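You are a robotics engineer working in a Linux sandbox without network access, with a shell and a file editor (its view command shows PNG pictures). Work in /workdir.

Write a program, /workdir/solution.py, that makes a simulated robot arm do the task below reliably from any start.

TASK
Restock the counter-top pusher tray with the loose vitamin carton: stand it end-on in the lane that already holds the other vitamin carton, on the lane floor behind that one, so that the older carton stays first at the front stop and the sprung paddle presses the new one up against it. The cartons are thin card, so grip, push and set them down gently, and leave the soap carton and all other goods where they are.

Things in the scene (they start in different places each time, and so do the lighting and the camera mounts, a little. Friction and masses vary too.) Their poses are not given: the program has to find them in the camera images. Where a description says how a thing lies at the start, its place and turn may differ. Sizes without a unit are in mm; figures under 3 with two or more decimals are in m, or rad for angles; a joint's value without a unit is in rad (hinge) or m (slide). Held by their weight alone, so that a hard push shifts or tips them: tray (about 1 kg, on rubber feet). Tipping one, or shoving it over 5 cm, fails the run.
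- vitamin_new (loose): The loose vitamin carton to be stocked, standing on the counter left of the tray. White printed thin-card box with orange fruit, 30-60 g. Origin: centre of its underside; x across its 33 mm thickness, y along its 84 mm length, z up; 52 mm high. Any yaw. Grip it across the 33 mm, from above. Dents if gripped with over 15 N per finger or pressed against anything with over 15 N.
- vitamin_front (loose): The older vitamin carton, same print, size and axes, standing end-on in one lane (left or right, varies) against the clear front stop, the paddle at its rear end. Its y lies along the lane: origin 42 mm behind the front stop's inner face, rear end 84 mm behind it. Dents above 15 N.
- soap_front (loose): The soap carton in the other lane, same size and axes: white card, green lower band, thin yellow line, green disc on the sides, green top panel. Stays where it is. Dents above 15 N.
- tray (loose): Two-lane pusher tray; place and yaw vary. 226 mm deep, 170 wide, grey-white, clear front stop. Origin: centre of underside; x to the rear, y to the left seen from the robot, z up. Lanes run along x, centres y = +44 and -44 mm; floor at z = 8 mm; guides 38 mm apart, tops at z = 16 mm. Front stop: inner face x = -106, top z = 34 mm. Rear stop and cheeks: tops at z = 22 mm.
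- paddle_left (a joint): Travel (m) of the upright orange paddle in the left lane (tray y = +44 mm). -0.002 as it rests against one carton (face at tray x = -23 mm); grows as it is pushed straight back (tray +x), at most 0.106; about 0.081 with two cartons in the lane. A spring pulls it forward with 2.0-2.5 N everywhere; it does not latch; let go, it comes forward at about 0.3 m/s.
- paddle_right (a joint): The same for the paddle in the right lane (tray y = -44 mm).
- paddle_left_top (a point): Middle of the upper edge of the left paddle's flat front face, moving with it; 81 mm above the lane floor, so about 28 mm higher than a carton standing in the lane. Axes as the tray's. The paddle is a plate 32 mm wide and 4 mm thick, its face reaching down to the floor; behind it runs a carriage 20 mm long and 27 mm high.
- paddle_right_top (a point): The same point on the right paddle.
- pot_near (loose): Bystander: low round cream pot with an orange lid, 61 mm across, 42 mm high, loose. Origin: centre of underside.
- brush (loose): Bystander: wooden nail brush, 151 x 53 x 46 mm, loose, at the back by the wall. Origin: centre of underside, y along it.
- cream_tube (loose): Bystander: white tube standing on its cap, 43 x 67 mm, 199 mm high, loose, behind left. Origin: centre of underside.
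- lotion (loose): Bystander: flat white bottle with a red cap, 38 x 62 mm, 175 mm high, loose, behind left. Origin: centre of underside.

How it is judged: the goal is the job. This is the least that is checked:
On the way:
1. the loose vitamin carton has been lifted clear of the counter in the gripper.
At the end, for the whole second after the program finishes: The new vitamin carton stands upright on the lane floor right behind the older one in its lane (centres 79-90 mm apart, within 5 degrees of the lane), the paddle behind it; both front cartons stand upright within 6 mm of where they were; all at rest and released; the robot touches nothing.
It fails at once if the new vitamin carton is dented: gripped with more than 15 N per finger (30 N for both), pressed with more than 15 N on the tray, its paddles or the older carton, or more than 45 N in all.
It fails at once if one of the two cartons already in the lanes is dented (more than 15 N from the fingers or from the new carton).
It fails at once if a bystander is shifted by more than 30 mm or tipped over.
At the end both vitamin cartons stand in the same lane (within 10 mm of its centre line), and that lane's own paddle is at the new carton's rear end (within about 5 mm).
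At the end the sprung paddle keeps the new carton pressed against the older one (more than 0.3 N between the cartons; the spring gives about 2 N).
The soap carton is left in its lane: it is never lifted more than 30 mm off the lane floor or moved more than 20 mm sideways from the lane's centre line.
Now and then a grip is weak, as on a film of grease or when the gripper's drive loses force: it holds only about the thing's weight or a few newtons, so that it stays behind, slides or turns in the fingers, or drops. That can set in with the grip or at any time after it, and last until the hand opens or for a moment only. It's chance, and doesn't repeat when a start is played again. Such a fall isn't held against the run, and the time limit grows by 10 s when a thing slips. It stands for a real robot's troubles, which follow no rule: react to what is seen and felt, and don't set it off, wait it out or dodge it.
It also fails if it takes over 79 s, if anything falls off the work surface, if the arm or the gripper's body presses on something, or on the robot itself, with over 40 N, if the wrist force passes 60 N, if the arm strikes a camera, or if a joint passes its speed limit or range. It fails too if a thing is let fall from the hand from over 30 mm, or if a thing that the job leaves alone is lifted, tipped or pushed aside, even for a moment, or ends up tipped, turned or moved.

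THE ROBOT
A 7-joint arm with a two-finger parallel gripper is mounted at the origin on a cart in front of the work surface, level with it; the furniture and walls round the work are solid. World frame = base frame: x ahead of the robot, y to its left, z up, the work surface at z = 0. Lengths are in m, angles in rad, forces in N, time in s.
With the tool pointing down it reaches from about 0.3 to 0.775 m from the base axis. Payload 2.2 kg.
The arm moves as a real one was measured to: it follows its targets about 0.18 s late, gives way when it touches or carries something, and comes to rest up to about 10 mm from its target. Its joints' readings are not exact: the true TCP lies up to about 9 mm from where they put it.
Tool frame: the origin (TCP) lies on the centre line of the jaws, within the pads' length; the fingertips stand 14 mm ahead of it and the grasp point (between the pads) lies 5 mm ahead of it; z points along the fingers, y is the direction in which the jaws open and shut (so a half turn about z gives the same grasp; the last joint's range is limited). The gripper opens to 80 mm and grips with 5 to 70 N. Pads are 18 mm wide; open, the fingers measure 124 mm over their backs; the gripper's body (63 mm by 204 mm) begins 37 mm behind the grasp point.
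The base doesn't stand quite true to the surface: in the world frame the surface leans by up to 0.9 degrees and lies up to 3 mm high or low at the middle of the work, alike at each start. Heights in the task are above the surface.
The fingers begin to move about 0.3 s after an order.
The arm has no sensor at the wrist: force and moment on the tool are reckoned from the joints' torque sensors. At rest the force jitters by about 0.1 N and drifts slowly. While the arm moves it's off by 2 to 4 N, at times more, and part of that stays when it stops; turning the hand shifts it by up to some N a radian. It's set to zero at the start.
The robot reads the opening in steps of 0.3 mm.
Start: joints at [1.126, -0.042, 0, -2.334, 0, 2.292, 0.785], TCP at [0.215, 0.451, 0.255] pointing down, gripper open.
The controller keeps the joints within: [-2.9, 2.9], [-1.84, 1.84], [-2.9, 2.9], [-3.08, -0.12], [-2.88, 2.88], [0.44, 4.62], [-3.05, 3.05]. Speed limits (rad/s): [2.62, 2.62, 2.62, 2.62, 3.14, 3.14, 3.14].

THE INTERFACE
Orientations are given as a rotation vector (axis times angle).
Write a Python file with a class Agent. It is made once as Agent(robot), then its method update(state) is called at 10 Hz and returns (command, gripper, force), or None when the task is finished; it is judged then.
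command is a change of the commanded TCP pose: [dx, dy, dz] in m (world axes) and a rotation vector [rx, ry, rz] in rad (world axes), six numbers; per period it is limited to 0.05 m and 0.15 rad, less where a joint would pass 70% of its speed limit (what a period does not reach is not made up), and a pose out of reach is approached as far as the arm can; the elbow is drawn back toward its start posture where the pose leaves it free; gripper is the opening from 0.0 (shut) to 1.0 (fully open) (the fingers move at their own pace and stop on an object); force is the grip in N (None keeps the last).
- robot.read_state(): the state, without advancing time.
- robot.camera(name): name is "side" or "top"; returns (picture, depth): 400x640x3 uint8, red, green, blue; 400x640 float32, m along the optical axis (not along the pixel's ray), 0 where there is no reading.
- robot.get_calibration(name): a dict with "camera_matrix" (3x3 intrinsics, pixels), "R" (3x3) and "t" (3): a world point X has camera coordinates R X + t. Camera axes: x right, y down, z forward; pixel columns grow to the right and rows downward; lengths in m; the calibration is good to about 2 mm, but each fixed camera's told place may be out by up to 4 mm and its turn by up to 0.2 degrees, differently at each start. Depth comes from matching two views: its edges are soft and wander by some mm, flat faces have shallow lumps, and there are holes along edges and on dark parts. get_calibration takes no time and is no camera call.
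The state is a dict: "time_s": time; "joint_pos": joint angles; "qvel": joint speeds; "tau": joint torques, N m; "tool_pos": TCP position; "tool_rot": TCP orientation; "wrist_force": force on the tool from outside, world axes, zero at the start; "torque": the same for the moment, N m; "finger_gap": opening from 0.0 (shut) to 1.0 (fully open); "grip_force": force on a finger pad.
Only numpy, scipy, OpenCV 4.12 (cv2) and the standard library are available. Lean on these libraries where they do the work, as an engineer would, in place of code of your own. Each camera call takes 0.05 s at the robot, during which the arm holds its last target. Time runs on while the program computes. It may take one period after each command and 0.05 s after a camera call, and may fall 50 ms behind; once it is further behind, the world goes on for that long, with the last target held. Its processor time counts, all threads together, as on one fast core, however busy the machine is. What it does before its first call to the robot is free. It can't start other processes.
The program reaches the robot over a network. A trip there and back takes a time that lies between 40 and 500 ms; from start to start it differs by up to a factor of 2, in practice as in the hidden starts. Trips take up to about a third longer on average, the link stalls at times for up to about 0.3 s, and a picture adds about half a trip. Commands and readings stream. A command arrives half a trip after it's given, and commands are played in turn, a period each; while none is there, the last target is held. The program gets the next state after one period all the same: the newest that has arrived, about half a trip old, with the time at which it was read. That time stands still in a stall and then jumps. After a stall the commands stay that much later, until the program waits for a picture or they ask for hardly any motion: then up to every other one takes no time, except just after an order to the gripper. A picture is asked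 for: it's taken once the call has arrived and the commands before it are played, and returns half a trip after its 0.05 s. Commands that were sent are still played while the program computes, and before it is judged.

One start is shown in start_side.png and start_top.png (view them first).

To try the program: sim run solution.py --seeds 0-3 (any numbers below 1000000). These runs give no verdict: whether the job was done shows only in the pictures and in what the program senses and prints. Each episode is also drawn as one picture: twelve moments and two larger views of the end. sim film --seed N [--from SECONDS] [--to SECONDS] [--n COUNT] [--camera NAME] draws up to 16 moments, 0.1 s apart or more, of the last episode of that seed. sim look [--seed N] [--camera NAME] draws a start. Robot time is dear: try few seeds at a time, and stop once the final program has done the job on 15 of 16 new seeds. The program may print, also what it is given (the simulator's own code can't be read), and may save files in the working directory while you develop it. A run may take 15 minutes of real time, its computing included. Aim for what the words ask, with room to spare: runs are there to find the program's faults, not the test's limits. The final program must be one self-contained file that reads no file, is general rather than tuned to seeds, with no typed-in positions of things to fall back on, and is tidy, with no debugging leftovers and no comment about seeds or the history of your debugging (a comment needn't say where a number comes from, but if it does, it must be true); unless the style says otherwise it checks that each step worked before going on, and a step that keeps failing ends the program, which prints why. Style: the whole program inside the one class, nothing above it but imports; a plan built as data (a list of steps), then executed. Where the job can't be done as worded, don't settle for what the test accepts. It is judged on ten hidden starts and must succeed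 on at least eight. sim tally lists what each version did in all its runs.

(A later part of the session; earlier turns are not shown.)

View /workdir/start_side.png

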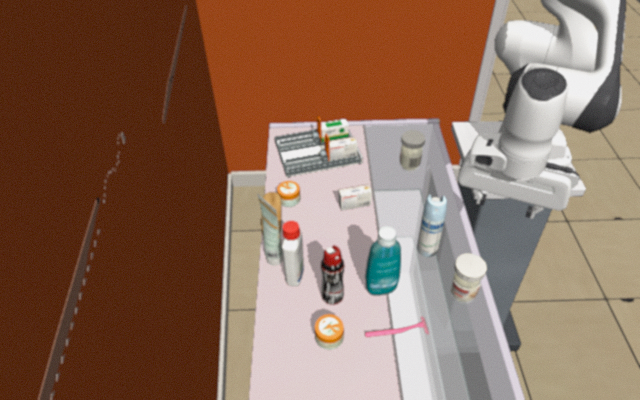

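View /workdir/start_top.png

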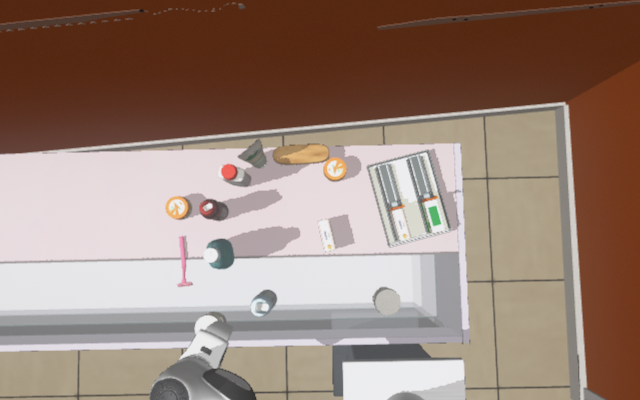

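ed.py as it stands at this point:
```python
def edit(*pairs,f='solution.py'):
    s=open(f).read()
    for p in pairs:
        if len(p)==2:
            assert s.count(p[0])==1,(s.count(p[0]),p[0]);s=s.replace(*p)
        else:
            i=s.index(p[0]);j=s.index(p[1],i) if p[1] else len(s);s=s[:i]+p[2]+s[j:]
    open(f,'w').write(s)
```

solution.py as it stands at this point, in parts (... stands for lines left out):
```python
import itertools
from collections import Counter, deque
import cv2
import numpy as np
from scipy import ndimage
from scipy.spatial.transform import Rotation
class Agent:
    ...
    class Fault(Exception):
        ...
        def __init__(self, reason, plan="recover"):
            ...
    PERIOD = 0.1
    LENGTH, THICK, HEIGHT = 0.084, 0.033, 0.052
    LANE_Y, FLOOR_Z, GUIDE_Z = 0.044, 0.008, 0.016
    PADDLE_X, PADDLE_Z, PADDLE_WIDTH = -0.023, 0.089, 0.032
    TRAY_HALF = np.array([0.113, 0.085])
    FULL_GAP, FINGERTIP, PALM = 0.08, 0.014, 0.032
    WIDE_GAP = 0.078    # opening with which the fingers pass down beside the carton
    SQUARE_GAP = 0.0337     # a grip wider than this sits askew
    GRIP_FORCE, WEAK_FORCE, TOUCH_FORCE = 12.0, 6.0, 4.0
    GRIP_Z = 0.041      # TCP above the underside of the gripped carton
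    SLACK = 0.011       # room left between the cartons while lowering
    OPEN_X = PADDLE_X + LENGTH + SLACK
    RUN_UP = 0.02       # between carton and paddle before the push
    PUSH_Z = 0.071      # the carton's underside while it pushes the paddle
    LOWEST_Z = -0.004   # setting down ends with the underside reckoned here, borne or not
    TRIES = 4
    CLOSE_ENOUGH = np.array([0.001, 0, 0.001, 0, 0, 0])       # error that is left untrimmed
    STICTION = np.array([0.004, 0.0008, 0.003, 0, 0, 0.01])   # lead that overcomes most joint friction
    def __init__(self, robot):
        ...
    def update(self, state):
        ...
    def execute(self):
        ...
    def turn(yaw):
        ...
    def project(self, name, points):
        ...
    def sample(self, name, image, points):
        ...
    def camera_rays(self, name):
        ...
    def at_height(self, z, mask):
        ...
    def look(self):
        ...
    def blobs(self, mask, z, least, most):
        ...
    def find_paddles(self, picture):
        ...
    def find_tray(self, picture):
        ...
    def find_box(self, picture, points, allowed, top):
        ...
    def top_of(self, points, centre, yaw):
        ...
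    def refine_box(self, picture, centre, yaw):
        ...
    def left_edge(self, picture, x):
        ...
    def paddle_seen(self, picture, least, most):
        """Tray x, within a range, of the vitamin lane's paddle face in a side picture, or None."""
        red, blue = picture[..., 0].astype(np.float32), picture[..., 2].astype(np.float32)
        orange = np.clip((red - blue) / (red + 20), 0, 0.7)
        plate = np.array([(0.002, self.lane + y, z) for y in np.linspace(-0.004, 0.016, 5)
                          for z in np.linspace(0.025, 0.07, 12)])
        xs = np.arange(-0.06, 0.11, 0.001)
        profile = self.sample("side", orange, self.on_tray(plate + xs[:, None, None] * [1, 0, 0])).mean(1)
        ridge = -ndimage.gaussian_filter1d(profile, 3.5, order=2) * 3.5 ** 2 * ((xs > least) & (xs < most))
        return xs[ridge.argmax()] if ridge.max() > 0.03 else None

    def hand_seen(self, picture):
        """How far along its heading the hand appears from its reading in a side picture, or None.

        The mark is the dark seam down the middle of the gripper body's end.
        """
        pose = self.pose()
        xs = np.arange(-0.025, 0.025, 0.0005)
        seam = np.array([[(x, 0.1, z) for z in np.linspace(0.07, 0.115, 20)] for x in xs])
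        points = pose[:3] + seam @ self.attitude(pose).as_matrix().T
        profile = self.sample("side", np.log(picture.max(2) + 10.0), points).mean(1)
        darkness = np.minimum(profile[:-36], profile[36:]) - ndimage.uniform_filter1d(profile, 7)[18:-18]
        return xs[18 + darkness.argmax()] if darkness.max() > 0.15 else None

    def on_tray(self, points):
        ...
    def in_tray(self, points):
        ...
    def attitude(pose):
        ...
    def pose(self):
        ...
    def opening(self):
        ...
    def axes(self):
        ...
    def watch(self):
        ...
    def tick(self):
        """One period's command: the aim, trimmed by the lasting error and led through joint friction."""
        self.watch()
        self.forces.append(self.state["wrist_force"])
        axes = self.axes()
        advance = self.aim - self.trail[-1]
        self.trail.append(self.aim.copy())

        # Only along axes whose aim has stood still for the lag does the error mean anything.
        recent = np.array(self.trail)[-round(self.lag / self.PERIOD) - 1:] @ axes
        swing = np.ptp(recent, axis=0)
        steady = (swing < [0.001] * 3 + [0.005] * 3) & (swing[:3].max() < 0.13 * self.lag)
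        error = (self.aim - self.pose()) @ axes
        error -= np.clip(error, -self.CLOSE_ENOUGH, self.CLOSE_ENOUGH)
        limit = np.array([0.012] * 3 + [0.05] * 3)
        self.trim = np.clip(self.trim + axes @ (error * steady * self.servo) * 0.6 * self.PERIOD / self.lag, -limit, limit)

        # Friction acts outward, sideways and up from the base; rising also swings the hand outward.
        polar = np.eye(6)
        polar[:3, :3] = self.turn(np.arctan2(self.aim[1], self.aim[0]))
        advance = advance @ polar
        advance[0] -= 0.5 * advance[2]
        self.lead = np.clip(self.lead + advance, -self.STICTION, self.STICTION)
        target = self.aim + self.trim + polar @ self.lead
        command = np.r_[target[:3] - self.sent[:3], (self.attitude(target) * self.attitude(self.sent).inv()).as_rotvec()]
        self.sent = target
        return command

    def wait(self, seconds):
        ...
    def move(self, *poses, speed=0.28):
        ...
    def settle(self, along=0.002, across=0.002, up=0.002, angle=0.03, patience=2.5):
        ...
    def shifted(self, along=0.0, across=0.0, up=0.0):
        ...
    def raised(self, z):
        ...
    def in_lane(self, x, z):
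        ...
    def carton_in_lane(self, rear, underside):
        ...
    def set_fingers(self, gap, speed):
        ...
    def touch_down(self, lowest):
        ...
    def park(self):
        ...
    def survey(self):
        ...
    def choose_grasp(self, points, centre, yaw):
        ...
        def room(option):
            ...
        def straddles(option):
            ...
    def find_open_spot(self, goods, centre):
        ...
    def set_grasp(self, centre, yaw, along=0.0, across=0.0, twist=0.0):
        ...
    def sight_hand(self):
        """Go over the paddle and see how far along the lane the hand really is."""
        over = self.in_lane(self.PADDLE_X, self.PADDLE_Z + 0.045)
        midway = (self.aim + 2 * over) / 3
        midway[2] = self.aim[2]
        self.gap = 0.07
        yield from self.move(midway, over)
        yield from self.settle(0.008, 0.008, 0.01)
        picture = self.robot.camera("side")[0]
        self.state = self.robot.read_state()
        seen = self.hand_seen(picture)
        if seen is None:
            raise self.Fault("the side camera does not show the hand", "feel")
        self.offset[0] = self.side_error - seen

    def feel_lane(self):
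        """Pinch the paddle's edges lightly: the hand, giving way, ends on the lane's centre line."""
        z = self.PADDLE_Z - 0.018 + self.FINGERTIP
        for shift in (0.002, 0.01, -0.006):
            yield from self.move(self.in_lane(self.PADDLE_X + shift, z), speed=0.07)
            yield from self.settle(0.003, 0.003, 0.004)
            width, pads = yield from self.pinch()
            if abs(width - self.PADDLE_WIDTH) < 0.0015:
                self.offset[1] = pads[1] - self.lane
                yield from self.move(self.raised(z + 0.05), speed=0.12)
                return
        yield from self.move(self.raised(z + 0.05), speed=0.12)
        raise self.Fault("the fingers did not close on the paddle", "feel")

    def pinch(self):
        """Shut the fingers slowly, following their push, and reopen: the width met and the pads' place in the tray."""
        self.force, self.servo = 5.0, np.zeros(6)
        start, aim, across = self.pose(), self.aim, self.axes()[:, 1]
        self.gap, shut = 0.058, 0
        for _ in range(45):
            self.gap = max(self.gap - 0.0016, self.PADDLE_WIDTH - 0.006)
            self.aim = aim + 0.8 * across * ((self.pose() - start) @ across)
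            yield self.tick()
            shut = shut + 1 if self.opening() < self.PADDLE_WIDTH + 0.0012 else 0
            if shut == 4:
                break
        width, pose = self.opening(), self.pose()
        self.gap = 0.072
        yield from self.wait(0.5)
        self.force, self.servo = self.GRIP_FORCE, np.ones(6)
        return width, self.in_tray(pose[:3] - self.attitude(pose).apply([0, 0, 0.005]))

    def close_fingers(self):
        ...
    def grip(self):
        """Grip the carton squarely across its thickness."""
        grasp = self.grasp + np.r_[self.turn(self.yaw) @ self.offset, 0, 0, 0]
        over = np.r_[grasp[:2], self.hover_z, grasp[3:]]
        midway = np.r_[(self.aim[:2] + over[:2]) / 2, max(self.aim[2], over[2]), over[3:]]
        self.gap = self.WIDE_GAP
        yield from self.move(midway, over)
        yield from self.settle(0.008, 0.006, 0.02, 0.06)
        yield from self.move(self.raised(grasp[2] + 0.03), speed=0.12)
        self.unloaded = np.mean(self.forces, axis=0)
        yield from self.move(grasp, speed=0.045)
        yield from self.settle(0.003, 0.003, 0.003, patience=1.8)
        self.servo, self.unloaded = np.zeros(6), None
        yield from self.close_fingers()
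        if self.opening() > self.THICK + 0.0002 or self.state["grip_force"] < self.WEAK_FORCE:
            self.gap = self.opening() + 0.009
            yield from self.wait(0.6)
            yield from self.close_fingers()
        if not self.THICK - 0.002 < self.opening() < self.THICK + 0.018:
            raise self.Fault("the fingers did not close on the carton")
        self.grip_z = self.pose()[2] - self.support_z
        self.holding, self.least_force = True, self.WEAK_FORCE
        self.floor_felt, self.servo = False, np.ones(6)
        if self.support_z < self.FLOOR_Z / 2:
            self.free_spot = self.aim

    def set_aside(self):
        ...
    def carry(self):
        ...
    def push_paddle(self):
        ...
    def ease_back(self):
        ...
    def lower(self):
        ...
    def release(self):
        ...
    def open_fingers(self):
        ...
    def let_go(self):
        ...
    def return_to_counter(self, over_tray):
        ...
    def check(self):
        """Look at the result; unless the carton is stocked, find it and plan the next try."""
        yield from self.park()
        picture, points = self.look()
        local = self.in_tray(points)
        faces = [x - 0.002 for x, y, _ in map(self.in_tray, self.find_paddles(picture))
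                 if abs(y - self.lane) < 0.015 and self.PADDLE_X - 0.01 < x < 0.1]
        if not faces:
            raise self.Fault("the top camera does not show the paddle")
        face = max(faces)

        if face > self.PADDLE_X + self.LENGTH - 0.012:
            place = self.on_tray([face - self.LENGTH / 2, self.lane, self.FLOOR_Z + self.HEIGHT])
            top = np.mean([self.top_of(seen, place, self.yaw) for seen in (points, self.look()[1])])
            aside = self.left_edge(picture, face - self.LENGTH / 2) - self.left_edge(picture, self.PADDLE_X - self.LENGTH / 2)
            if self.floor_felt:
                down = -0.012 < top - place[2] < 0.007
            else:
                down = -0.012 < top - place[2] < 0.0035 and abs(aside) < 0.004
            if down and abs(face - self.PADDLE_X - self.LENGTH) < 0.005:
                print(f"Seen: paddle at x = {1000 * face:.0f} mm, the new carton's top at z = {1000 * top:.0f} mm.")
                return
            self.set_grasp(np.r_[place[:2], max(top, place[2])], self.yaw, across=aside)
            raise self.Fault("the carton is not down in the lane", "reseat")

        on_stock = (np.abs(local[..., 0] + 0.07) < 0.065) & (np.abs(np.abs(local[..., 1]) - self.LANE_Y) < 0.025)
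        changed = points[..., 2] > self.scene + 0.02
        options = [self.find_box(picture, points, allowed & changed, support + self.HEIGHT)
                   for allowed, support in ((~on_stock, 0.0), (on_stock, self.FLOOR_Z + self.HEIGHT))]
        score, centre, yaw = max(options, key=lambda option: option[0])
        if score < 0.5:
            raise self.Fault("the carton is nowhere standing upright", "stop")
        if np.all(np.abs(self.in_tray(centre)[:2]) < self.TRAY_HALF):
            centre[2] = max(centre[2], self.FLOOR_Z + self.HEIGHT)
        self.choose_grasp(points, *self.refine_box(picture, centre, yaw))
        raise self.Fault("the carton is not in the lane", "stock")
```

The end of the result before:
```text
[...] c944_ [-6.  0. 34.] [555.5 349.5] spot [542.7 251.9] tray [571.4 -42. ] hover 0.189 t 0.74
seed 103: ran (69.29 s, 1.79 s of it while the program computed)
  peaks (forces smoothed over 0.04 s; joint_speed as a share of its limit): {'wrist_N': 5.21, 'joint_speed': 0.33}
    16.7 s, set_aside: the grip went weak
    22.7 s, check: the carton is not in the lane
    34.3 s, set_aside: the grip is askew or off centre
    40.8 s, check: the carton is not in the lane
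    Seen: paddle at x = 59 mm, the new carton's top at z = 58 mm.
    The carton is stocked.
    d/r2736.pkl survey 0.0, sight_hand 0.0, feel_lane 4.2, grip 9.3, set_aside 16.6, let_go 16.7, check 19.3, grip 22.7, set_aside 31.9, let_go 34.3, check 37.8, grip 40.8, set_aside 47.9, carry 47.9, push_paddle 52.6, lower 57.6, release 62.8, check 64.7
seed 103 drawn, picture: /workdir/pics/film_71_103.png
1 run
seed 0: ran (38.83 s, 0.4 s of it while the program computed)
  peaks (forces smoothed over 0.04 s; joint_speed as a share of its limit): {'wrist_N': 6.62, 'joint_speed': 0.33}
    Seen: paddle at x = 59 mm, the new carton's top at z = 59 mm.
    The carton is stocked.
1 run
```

```bash
cd /workdir; python3 - <<'E'
from ed import edit
edit(
("            aside = self.left_edge(picture, face - self.LENGTH / 2) - self.left_edge(picture, self.PADDLE_X - self.LENGTH / 2)\n",
 "            new, older = (self.left_edge(picture, rear - self.LENGTH / 2) for rear in (face, self.PADDLE_X))\n            aside = new - older\n"),
('''        """Shut the fingers slowly, following their push, and reopen: the width met and the pads' place in the tray."""''',
 '''        """Shut the fingers slowly, following their push, and reopen: the width met and the pads' place."""'''),
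("        self.trim = np.clip(self.trim + axes @ (error * steady * self.servo) * 0.6 * self.PERIOD / self.lag, -limit, limit)\n",
 "        correction = axes @ (error * steady * self.servo) * 0.6 * self.PERIOD / self.lag\n        self.trim = np.clip(self.trim + correction, -limit, limit)\n"),
("        command = np.r_[target[:3] - self.sent[:3], (self.attitude(target) * self.attitude(self.sent).inv()).as_rotvec()]\n",
 "        turn = self.attitude(target) * self.attitude(self.sent).inv()\n        command = np.r_[target[:3] - self.sent[:3], turn.as_rotvec()]\n"),
('"""Grip the carton squarely across its thickness."""','"""Grip the carton across its thickness, closing a second time if it sits askew or the grip is weak."""'),
)
E
awk 'length>120{print FILENAME": "FNR": "length}' solution.py; grep -n -e 'print' -e tag -e seed solution.py; sed -n '/def tick/,/def survey/p' solution.py; sim run solution.py --seeds 200-207 | grep -v -e drawn -e printed
```

```text
solution.py: 448: 134
91:                print(f"{self.state['time_s']:.1f} s, {step.__name__}: {fault}")
97:        print(f"Gave up: {fatal}." if fatal else "The carton is stocked.")
635:            print(f"The carton landed {1000 * (underside - self.FLOOR_Z):.0f} mm above the lane floor.")
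709:                print(f"Seen: paddle at x = {1000 * face:.0f} mm, the new carton's top at z = {1000 * top:.0f} mm.")
    def tick(self):
        """One period's command: the aim, trimmed by the lasting error and led through joint friction."""
        self.watch()
        self.forces.append(self.state["wrist_force"])
        axes = self.axes()
        advance = self.aim - self.trail[-1]
        self.trail.append(self.aim.copy())

        # Only along axes whose aim has stood still for the lag does the error mean anything.
        recent = np.array(self.trail)[-round(self.lag / self.PERIOD) - 1:] @ axes
        swing = np.ptp(recent, axis=0)
        steady = (swing < [0.001] * 3 + [0.005] * 3) & (swing[:3].max() < 0.13 * self.lag)
        error = (self.aim - self.pose()) @ axes
        error -= np.clip(error, -self.CLOSE_ENOUGH, self.CLOSE_ENOUGH)
        limit = np.array([0.012] * 3 + [0.05] * 3)
        correction = axes @ (error * steady * self.servo) * 0.6 * self.PERIOD / self.lag
        self.trim = np.clip(self.trim + correction, -limit, limit)

        # Friction acts outward, sideways and up from the base; rising also swings the hand outward.
        polar = np.eye(6)
        polar[:3, :3] = self.turn(np.arctan2(self.aim[1], self.aim[0]))
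        advance = advance @ polar
        advance[0] -= 0.5 * advance[2]
        self.lead = np.clip(self.lead + advance, -self.STICTION, self.STICTION)
        target = self.aim + self.trim + polar @ self.lead
        turn = self.attitude(target) * self.attitude(self.sent).inv()
        command = np.r_[target[:3] - self.sent[:3], turn.as_rotvec()]
        self.sent = target
        return command

    def wait(self, seconds):
        for _ in range(round(seconds / self.PERIOD)):
            yield self.tick()

    def move(self, *poses, speed=0.28):
        """Go through poses along straight lines, rounding the corners."""
        path = [self.aim]
        for pose in poses:
            change = pose - path[-1]
            seconds = max(np.linalg.norm(change[:3]) / speed, np.linalg.norm(change[3:]) / 1.1)
            path += list(np.linspace(path[-1], pose, int(seconds / self.PERIOD) + 2)[1:])
        path = ndimage.uniform_filter1d(np.array(path[:1] + path + path[-1:]), 3, axis=0, mode="nearest")
        for pose in path[1:]:
            self.aim = pose
            yield self.tick()

    def settle(self, along=0.002, across=0.002, up=0.002, angle=0.03, patience=2.5):
        """Wait, for a limited time, until the hand is this near its aim."""
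        for _ in range(round(patience / self.PERIOD)):
            if np.all(np.abs((self.pose() - self.aim) @ self.axes()) < [along, across, up, angle, angle, angle]):
                return
            yield self.tick()

    def shifted(self, along=0.0, across=0.0, up=0.0):
        """The aim, moved along the hand's heading, across it and up."""
        return self.aim + self.axes() @ [along, across, up, 0, 0, 0]

    def raised(self, z):
        """The aim at another height."""
        return self.shifted(up=z - self.aim[2])

    def in_lane(self, x, z):
        """The pose at tray x over the middle of the lane, as felt."""
        return np.r_[self.on_tray([x, self.lane, z] + self.offset), 0, 0, self.yaw]

    def carton_in_lane(self, rear, underside):
        """The pose that holds the carton's rear end at tray x, and its underside at a height."""
        return self.in_lane(rear - self.overhang, underside + self.grip_z)

    def set_fingers(self, gap, speed):
        """Order an opening gradually."""
        while self.gap != gap:
            step = speed * self.PERIOD
            self.gap = float(np.clip(gap, self.gap - step, self.gap + step))
            yield self.tick()

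    def touch_down(self, lowest):
        """Sink slowly until something bears the hand, and ease off; False if it got to a height unborne."""
        self.servo, self.unloaded = np.array([1, 1, 0, 1, 1, 1]), None
        readings = {}
        while self.pose()[2] > lowest and self.aim[2] > self.pose()[2] - 0.022:
            readings[self.state["time_s"]] = (self.state["wrist_force"][2], self.pose()[2])
            forces, heights = np.array(list(readings.values())).T
            rise = np.mean(forces[-2:]) - np.median(forces)
            halted = len(heights) > 5 and heights[0] - 0.002 > heights[-1] > heights[-4] - 0.0006
            if rise > self.TOUCH_FORCE or (halted and rise > self.TOUCH_FORCE / 3):
                break
            self.aim = self.shifted(up=-0.011 * self.PERIOD)
            yield self.tick()
        self.aim = self.raised(max(self.aim[2], self.pose()[2] - 0.002))
        return self.pose()[2] > lowest

    def park(self):
        """Rise and draw back toward the base, out of the top camera's view of the counter."""
        self.servo = np.ones(6)
        spot = np.r_[self.origin[:2] * 0.35 / np.linalg.norm(self.origin[:2]), 0.24, 0, 0, self.yaw]
        yield from self.move(self.raised(max(self.aim[2], 0.11)), speed=0.1)
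        yield from self.move(self.raised(0.21), spot)
        yield from self.settle(0.05, 0.05, 0.05, 0.2)

    # --------------------------------------------------------------- steps

    def survey(self):
seed 200: ran (36.87 s, 0.42 s of it while the program computed)
  peaks (forces smoothed over 0.04 s; joint_speed as a share of its limit): {'wrist_N': 6.84, 'joint_speed': 0.41}
    Seen: paddle at x = 59 mm, the new carton's top at z = 60 mm.
    The carton is stocked.
seed 201: ran (37.93 s, 0.38 s of it while the program computed)
  peaks (forces smoothed over 0.04 s; joint_speed as a share of its limit): {'wrist_N': 5.49, 'joint_speed': 0.32}
    Seen: paddle at x = 60 mm, the new carton's top at z = 58 mm.
    The carton is stocked.
seed 202: ran (36.78 s, 0.38 s of it while the program computed)
  peaks (forces smoothed over 0.04 s; joint_speed as a share of its limit): {'wrist_N': 5.03, 'joint_speed': 0.46}
    Seen: paddle at x = 59 mm, the new carton's top at z = 59 mm.
    The carton is stocked.
seed 203: ran (36.42 s, 0.31 s of it while the program computed)
  peaks (forces smoothed over 0.04 s; joint_speed as a share of its limit): {'wrist_N': 5.28, 'joint_speed': 0.4}
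    3.8 s, sight_hand: the side camera does not show the hand
    Seen: paddle at x = 59 mm, the new carton's top at z = 59 mm.
    The carton is stocked.
seed 204: ran (37.61 s, 0.33 s of it while the program computed)
  peaks (forces smoothed over 0.04 s; joint_speed as a share of its limit): {'wrist_N': 6.2, 'joint_speed': 0.42}
    Seen: paddle at x = 58 mm, the new carton's top at z = 59 mm.
    The carton is stocked.
seed 205: ran (37.63 s, 0.3 s of it while the program computed)
  peaks (forces smoothed over 0.04 s; joint_speed as a share of its limit): {'wrist_N': 5.55, 'joint_speed': 0.41}
    Seen: paddle at x = 59 mm, the new carton's top at z = 59 mm.
    The carton is stocked.
seed 206: ran (49.43 s, 0.88 s of it while the program computed)
  peaks (forces smoothed over 0.04 s; joint_speed as a share of its limit): {'wrist_N': 5.13, 'joint_speed': 0.44}
    15.3 s, carry: the grip went weak
    20.7 s, check: the carton is not in the lane
    Seen: paddle at x = 60 mm, the new carton's top at z = 59 mm.
    The carton is stocked.
seed 207: ran (39.02 s, 0.34 s of it while the program computed)
  peaks (forces smoothed over 0.04 s; joint_speed as a share of its limit): {'wrist_N': 5.76, 'joint_speed': 0.42}
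    Seen: paddle at x = 60 mm, the new carton's top at z = 59 mm.
    The carton is stocked.
8 run
```

```bash
cd /workdir; sed -n 448p solution.py; cat > sq.py <<'E'

_A=Agent
class Agent(_A):
    def __init__(s,r):
        _A.__init__(s,r);s.plans['start']=[s.survey,s.sight_hand,s.sight_hand];s.plans['feel']=[s.sight_hand];s.n=0
    def hand_seen(s,picture):
        pose=s.pose();xs=np.arange(-0.04,0.04,0.0005)
        seam=np.array([[(x,0.1,z) for z in np.linspace(0.07,0.115,20)] for x in xs])
        p=s.sample("side",np.log(picture.max(2)+10.0),pose[:3]+seam@s.attitude(pose).as_matrix().T).mean(1)
        d=np.minimum(p[:-36],p[36:])-ndimage.uniform_filter1d(p,7)[18:-18];print(xs[18+d.argmax()],d.max(),p[::6].round(2))
        u,v=s.project('side',pose[:3]).astype(int);cv2.imwrite('s%d.png'%s.n,cv2.resize(picture[v-50:v+30,u-40:u+40,::-1],None,fx=6,fy=6,interpolation=2));s.n+=1
        return _A.hand_seen(s,picture)
E
cat solution.py sq.py > devs.py; sim run devs.py --seeds 203
```

View /workdir/s0.png

```text
            (-self.FINGERTIP - 0.008, (0.012, self.WIDE_GAP / 2 + 0.02)), (self.PALM - 0.01, (0.027, 0.102)), (0.09, (0.045, 0.045)))]
seed 203: ran (5.76 s, 0.27 s of it while the program computed)
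  peaks (forces smoothed over 0.04 s; joint_speed as a share of its limit): {'wrist_N': 1.61, 'joint_speed': 0.22}
  printed:
    -0.005999999999999971 0.14527705081063935 [4.77 4.8  4.8  4.77 4.73 4.77 4.82 4.85 4.85 4.85 4.82 4.71 4.73 4.84
     4.88 4.95 5.11 5.25 5.28 5.28 5.28 5.27 5.27 5.26 5.26 5.26 5.26]
    3.7 s, sight_hand: the side camera does not show the hand
    -0.003999999999999969 0.1904319738864162 [4.81 4.85 4.83 4.8  4.74 4.74 4.81 4.85 4.85 4.89 4.92 4.77 4.69 4.83
     4.88 4.93 5.06 5.2  5.26 5.27 5.26 5.26 5.25 5.26 5.26 5.26 5.25]
    The carton is stocked.
seed 203 drawn, picture: /workdir/pics/film_81_203.png
1 run
```

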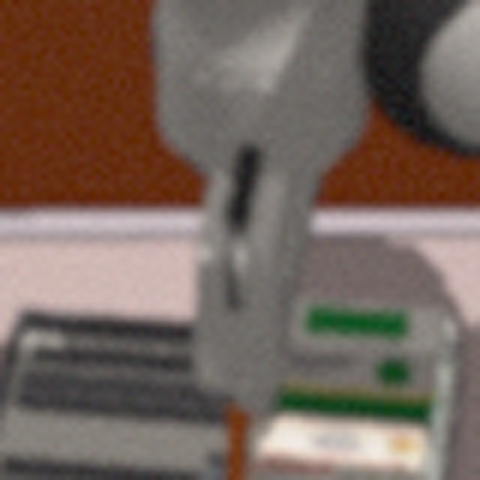

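```bash
cd /workdir; python3 - <<'E'
from ed import edit
edit(
("if darkness.max() > 0.15 else None","if darkness.max() > 0.08 else 0.0"),
("in a side picture, or None.\n\n        The mark is the dark seam down the middle of the gripper body's end.\n","in a side picture.\n\n        The mark is the dark seam down the middle of the gripper body's end. If it does not show,\n        the reading is taken as right, which the pinch then tests.\n"),
("        seen = self.hand_seen(picture)\n","    def feel_lane","        self.offset[0] = self.side_error - self.hand_seen(picture)\n\n"),
("            (-self.FINGERTIP - 0.008, (0.012, self.WIDE_GAP / 2 + 0.02)), (self.PALM - 0.01, (0.027, 0.102)), (0.09, (0.045, 0.045)))]",
 "            (-self.FINGERTIP - 0.008, (0.012, self.WIDE_GAP / 2 + 0.02)),\n            (self.PALM - 0.01, (0.027, 0.102)),\n            (0.09, (0.045, 0.045)))]"),
)
E
sim run solution.py --seeds 300-307 | grep -v -e drawn -e printed
```

```text
seed 300: ran (35.97 s, 0.38 s of it while the program computed)
  peaks (forces smoothed over 0.04 s; joint_speed as a share of its limit): {'wrist_N': 5.83, 'joint_speed': 0.34}
    Seen: paddle at x = 59 mm, the new carton's top at z = 60 mm.
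    The carton is stocked.
seed 301: ran (36.0 s, 0.37 s of it while the program computed)
  peaks (forces smoothed over 0.04 s; joint_speed as a share of its limit): {'wrist_N': 5.63, 'joint_speed': 0.4}
    Seen: paddle at x = 58 mm, the new carton's top at z = 61 mm.
    The carton is stocked.
seed 302: ran (35.63 s, 0.36 s of it while the program computed)
  peaks (forces smoothed over 0.04 s; joint_speed as a share of its limit): {'wrist_N': 6.37, 'joint_speed': 0.33}
    Seen: paddle at x = 59 mm, the new carton's top at z = 59 mm.
    The carton is stocked.
seed 303: ran (38.67 s, 0.32 s of it while the program computed)
  peaks (forces smoothed over 0.04 s; joint_speed as a share of its limit): {'wrist_N': 6.19, 'joint_speed': 0.32}
    Seen: paddle at x = 58 mm, the new carton's top at z = 63 mm.
    The carton is stocked.
seed 304: ran (53.56 s, 1.0 s of it while the program computed)
  peaks (forces smoothed over 0.04 s; joint_speed as a share of its limit): {'wrist_N': 5.07, 'joint_speed': 0.48}
    19.7 s, set_aside: the grip is askew or off centre
    26.7 s, check: the carton is not in the lane
    Seen: paddle at x = 60 mm, the new carton's top at z = 60 mm.
    The carton is stocked.
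seed 305: ran (36.28 s, 0.33 s of it while the program computed)
  peaks (forces smoothed over 0.04 s; joint_speed as a share of its limit): {'wrist_N': 6.23, 'joint_speed': 0.33}
    Seen: paddle at x = 59 mm, the new carton's top at z = 60 mm.
    The carton is stocked.
seed 306: ran (35.15 s, 0.35 s of it while the program computed)
  peaks (forces smoothed over 0.04 s; joint_speed as a share of its limit): {'wrist_N': 5.5, 'joint_speed': 0.34}
    Seen: paddle at x = 60 mm, the new carton's top at z = 61 mm.
    The carton is stocked.
seed 307: ran (37.83 s, 0.34 s of it while the program computed)
  peaks (forces smoothed over 0.04 s; joint_speed as a share of its limit): {'wrist_N': 5.28, 'joint_speed': 0.32}
    Seen: paddle at x = 59 mm, the new carton's top at z = 60 mm.
    The carton is stocked.
8 run
```

```bash
cd /workdir; sim run solution.py --seeds 308-315 | grep -v -e drawn -e printed; sim tally | tail -8; python3 - <<'E'
import cv2,glob,os,numpy as np
T=[];S=[]
for s in range(300,316):
    im=cv2.imread(max(glob.glob('pics/film_*_%d.png'%s),key=os.path.getmtime))
    a=cv2.resize(im[815:1000,100:500],(450,208),interpolation=2);b=cv2.resize(im[815:925,830:1000],(340,220),interpolation=2)
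    cv2.putText(a,str(s),(5,20),0,.7,(255,0,0),2);T.append(np.vstack([a,cv2.copyMakeBorder(b,0,0,55,55,0)]))
cv2.imwrite('a.png',np.vstack([np.hstack(T[i:i+4]) for i in range(0,16,4)]))
E
```

View /workdir/a.png

```text
seed 308: ran (36.54 s, 0.47 s of it while the program computed)
  peaks (forces smoothed over 0.04 s; joint_speed as a share of its limit): {'wrist_N': 6.25, 'joint_speed': 0.34}
    Seen: paddle at x = 59 mm, the new carton's top at z = 60 mm.
    The carton is stocked.
seed 309: ran (37.39 s, 0.36 s of it while the program computed)
  peaks (forces smoothed over 0.04 s; joint_speed as a share of its limit): {'wrist_N': 5.88, 'joint_speed': 0.42}
    Seen: paddle at x = 59 mm, the new carton's top at z = 63 mm.
    The carton is stocked.
seed 310: ran (36.3 s, 0.27 s of it while the program computed)
  peaks (forces smoothed over 0.04 s; joint_speed as a share of its limit): {'wrist_N': 5.61, 'joint_speed': 0.39}
    Seen: paddle at x = 59 mm, the new carton's top at z = 58 mm.
    The carton is stocked.
seed 311: ran (34.86 s, 0.52 s of it while the program computed)
  peaks (forces smoothed over 0.04 s; joint_speed as a share of its limit): {'wrist_N': 5.54, 'joint_speed': 0.33}
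    Seen: paddle at x = 59 mm, the new carton's top at z = 60 mm.
    The carton is stocked.
seed 312: ran (50.3 s, 0.86 s of it while the program computed)
  peaks (forces smoothed over 0.04 s; joint_speed as a share of its limit): {'wrist_N': 5.16, 'joint_speed': 0.35}
    17.1 s, set_aside: the grip is askew or off centre
    23.0 s, check: the carton is not in the lane
    Seen: paddle at x = 59 mm, the new carton's top at z = 59 mm.
    The carton is stocked.
seed 313: ran (38.23 s, 0.38 s of it while the program computed)
  peaks (forces smoothed over 0.04 s; joint_speed as a share of its limit): {'wrist_N': 5.53, 'joint_speed': 0.31}
    Seen: paddle at x = 58 mm, the new carton's top at z = 60 mm.
    The carton is stocked.
seed 314: ran (37.0 s, 0.33 s of it while the program computed)
  peaks (forces smoothed over 0.04 s; joint_speed as a share of its limit): {'wrist_N': 5.35, 'joint_speed': 0.34}
    Seen: paddle at x = 59 mm, the new carton's top at z = 60 mm.
    The carton is stocked.
seed 315: ran (53.56 s, 0.97 s of it while the program computed)
  peaks (forces smoothed over 0.04 s; joint_speed as a share of its limit): {'wrist_N': 5.88, 'joint_speed': 0.32}
    18.2 s, set_aside: the grip is askew or off centre
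    24.7 s, check: the carton is not in the lane
    Seen: paddle at x = 60 mm, the new carton's top at z = 57 mm.
    The carton is stocked.
8 run
version 25, dev103.py: 1 runs, on seeds 103; peak wrist force 6 N, highest fall 0 mm, largest shift of a thing to be left alone 0 mm
version 26, devf.py: 1 runs, on seeds 103; peak wrist force 11 N, highest fall 0 mm, largest shift of a thing to be left alone 0 mm
version 27, dev17.py: 1 runs, on seeds 17; peak wrist force 6 N, highest fall 0 mm, largest shift of a thing to be left alone 0 mm
version 28, dev103.py: 1 runs, on seeds 103; peak wrist force 5 N, highest fall 0 mm, largest shift of a thing to be left alone 0 mm
version 29, solution.py: 1 runs, on seeds 0; peak wrist force 7 N, highest fall 0 mm, largest shift of a thing to be left alone 0 mm
version 30, solution.py: 8 runs, on seeds 200-207; peak wrist force 7 N, highest fall 0 mm, largest shift of a thing to be left alone 0 mm
version 31, devs.py: 1 runs, on seeds 203; peak wrist force 2 N, highest fall 0 mm, largest shift of a thing to be left alone 0 mm
version 32, solution.py as it stands: 16 runs, on seeds 300-315; peak wrist force 6 N, highest fall 0 mm, largest shift of a thing to be left alone 0 mm
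```

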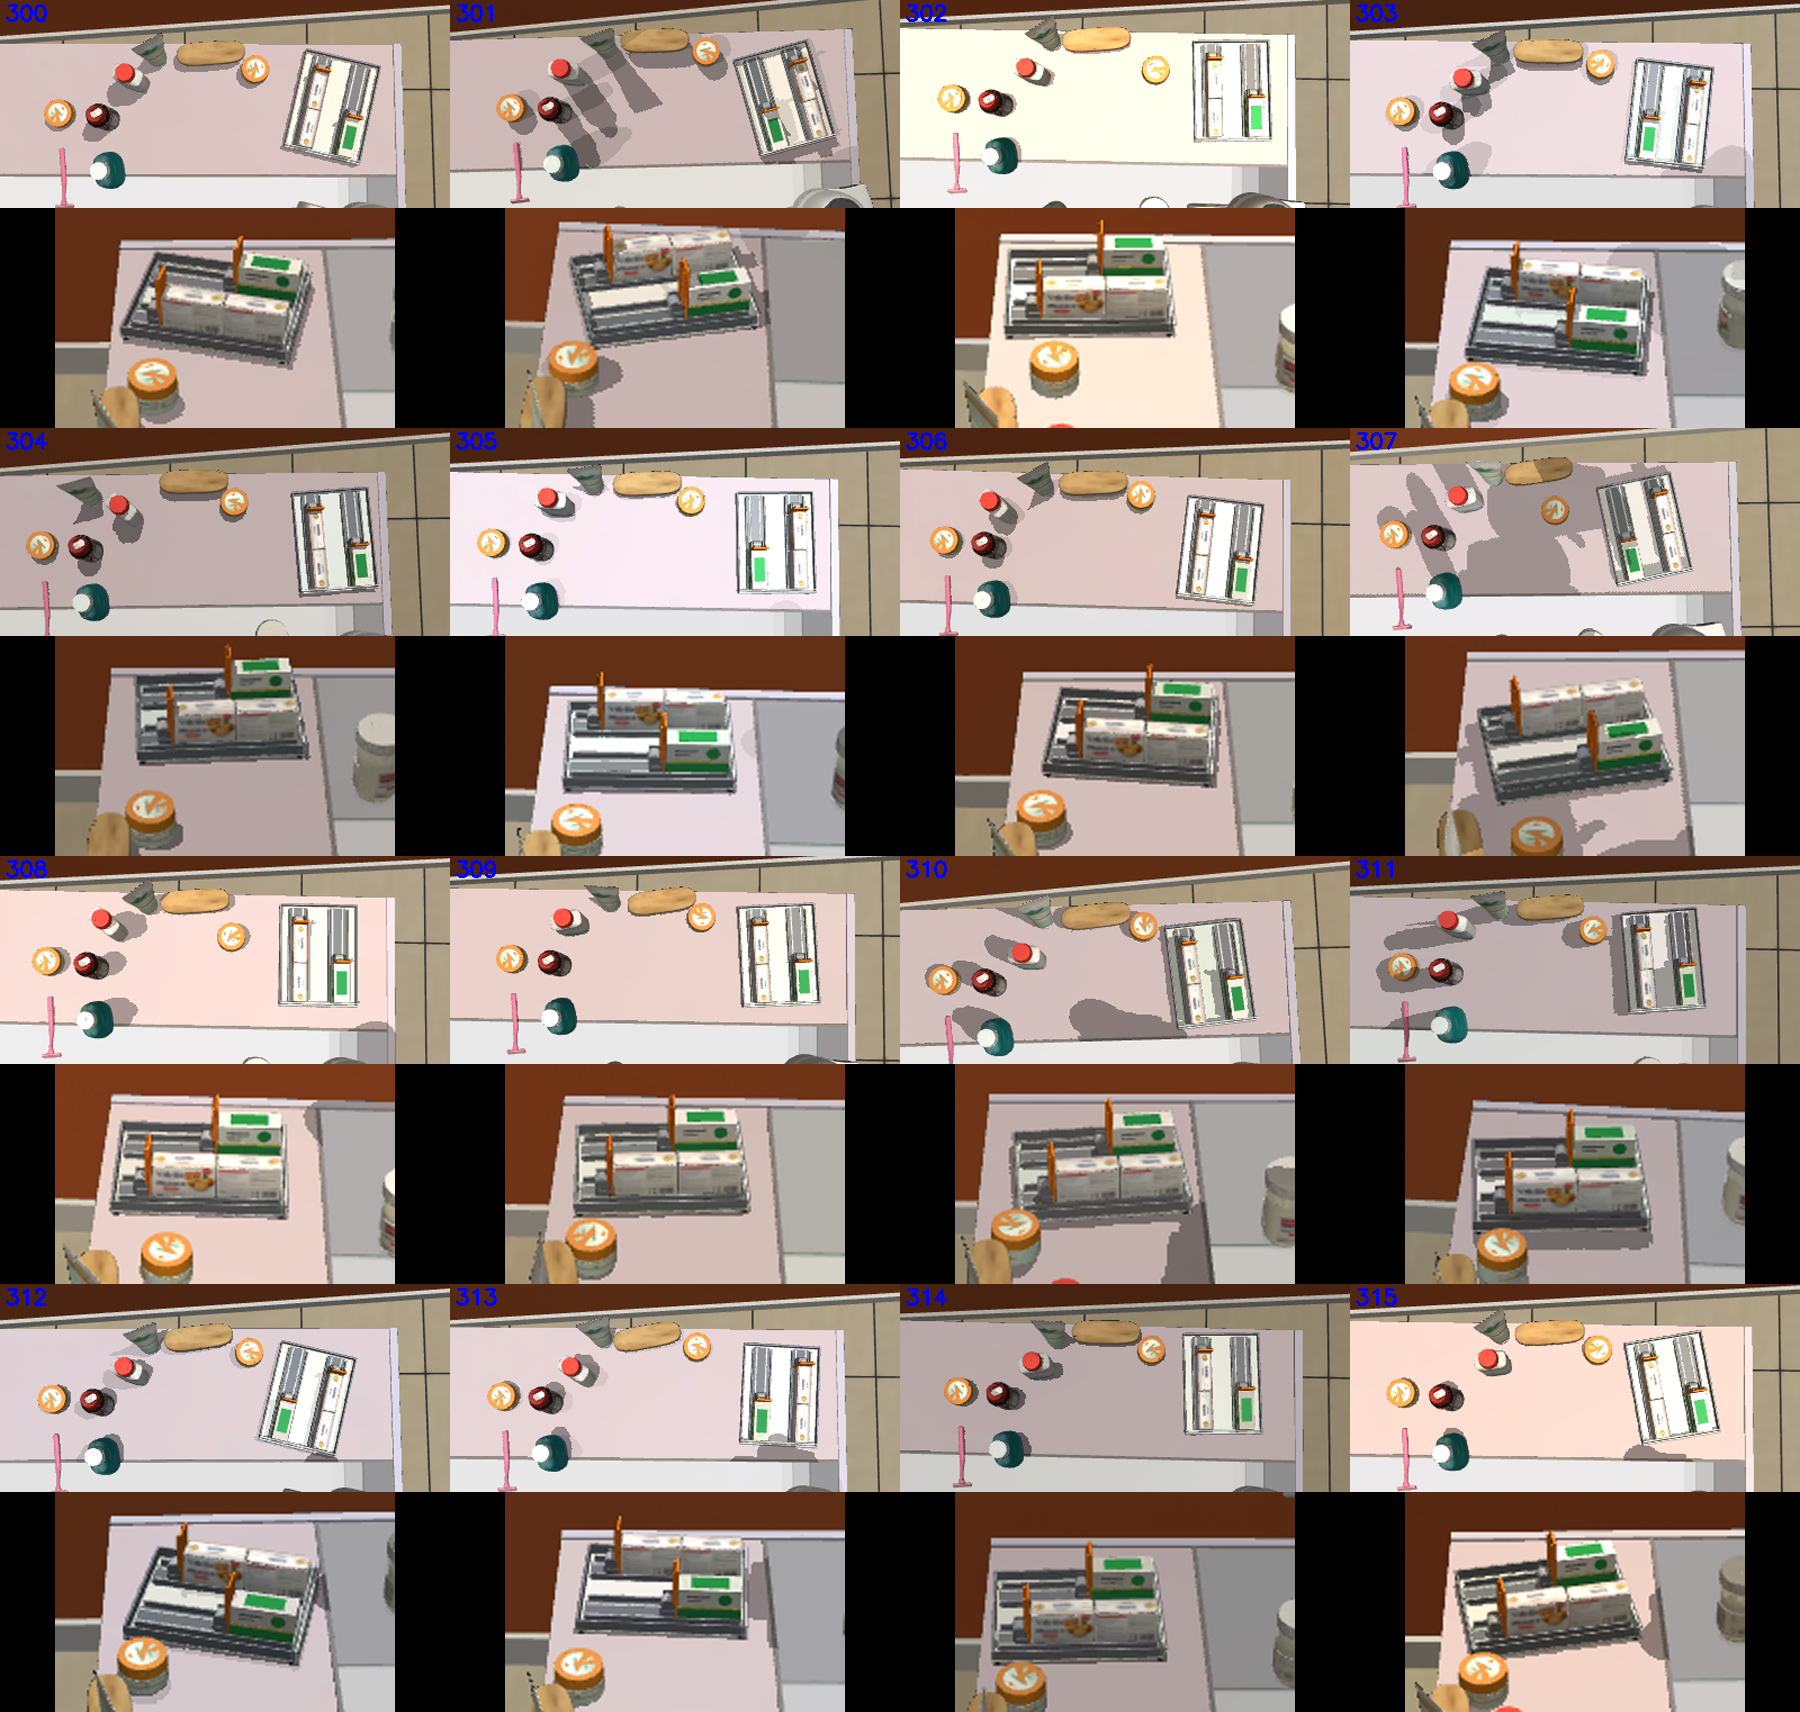

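```bash
cd /workdir; sim tally | cut -c1-190 | head -25; head -12 solution.py; grep -nE 'open\(|pickle|seed|imwrite' solution.py
```

```text
versions 1-20: 56 runs
version 21, dev16.py: 1 runs, on seeds 16; peak wrist force 6 N, highest fall 4 mm, largest shift of a thing to be left alone 0 mm
version 22, dev17.py: 1 runs, on seeds 17; peak wrist force 10 N, highest fall 0 mm, largest shift of a thing to be left alone 0 mm
version 23, dev17.py: 1 runs, on seeds 17; peak wrist force 6 N, highest fall 0 mm, largest shift of a thing to be left alone 0 mm
version 24, solution.py: 8 runs, on seeds 100-107; peak wrist force 40 N, highest fall 0 mm, largest shift of a thing to be left alone 19 mm
version 25, dev103.py: 1 runs, on seeds 103; peak wrist force 6 N, highest fall 0 mm, largest shift of a thing to be left alone 0 mm
version 26, devf.py: 1 runs, on seeds 103; peak wrist force 11 N, highest fall 0 mm, largest shift of a thing to be left alone 0 mm
version 27, dev17.py: 1 runs, on seeds 17; peak wrist force 6 N, highest fall 0 mm, largest shift of a thing to be left alone 0 mm
version 28, dev103.py: 1 runs, on seeds 103; peak wrist force 5 N, highest fall 0 mm, largest shift of a thing to be left alone 0 mm
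version 29, solution.py: 1 runs, on seeds 0; peak wrist force 7 N, highest fall 0 mm, largest shift of a thing to be left alone 0 mm
version 30, solution.py: 8 runs, on seeds 200-207; peak wrist force 7 N, highest fall 0 mm, largest shift of a thing to be left alone 0 mm
version 31, devs.py: 1 runs, on seeds 203; peak wrist force 2 N, highest fall 0 mm, largest shift of a thing to be left alone 0 mm
version 32, solution.py as it stands: 16 runs, on seeds 300-315; peak wrist force 6 N, highest fall 0 mm, largest shift of a thing to be left alone 0 mm
import itertools
from collections import Counter, deque

import cv2
import numpy as np
from scipy import ndimage
from scipy.spatial.transform import Rotation


class Agent:
    """Restocks the pusher tray.
```

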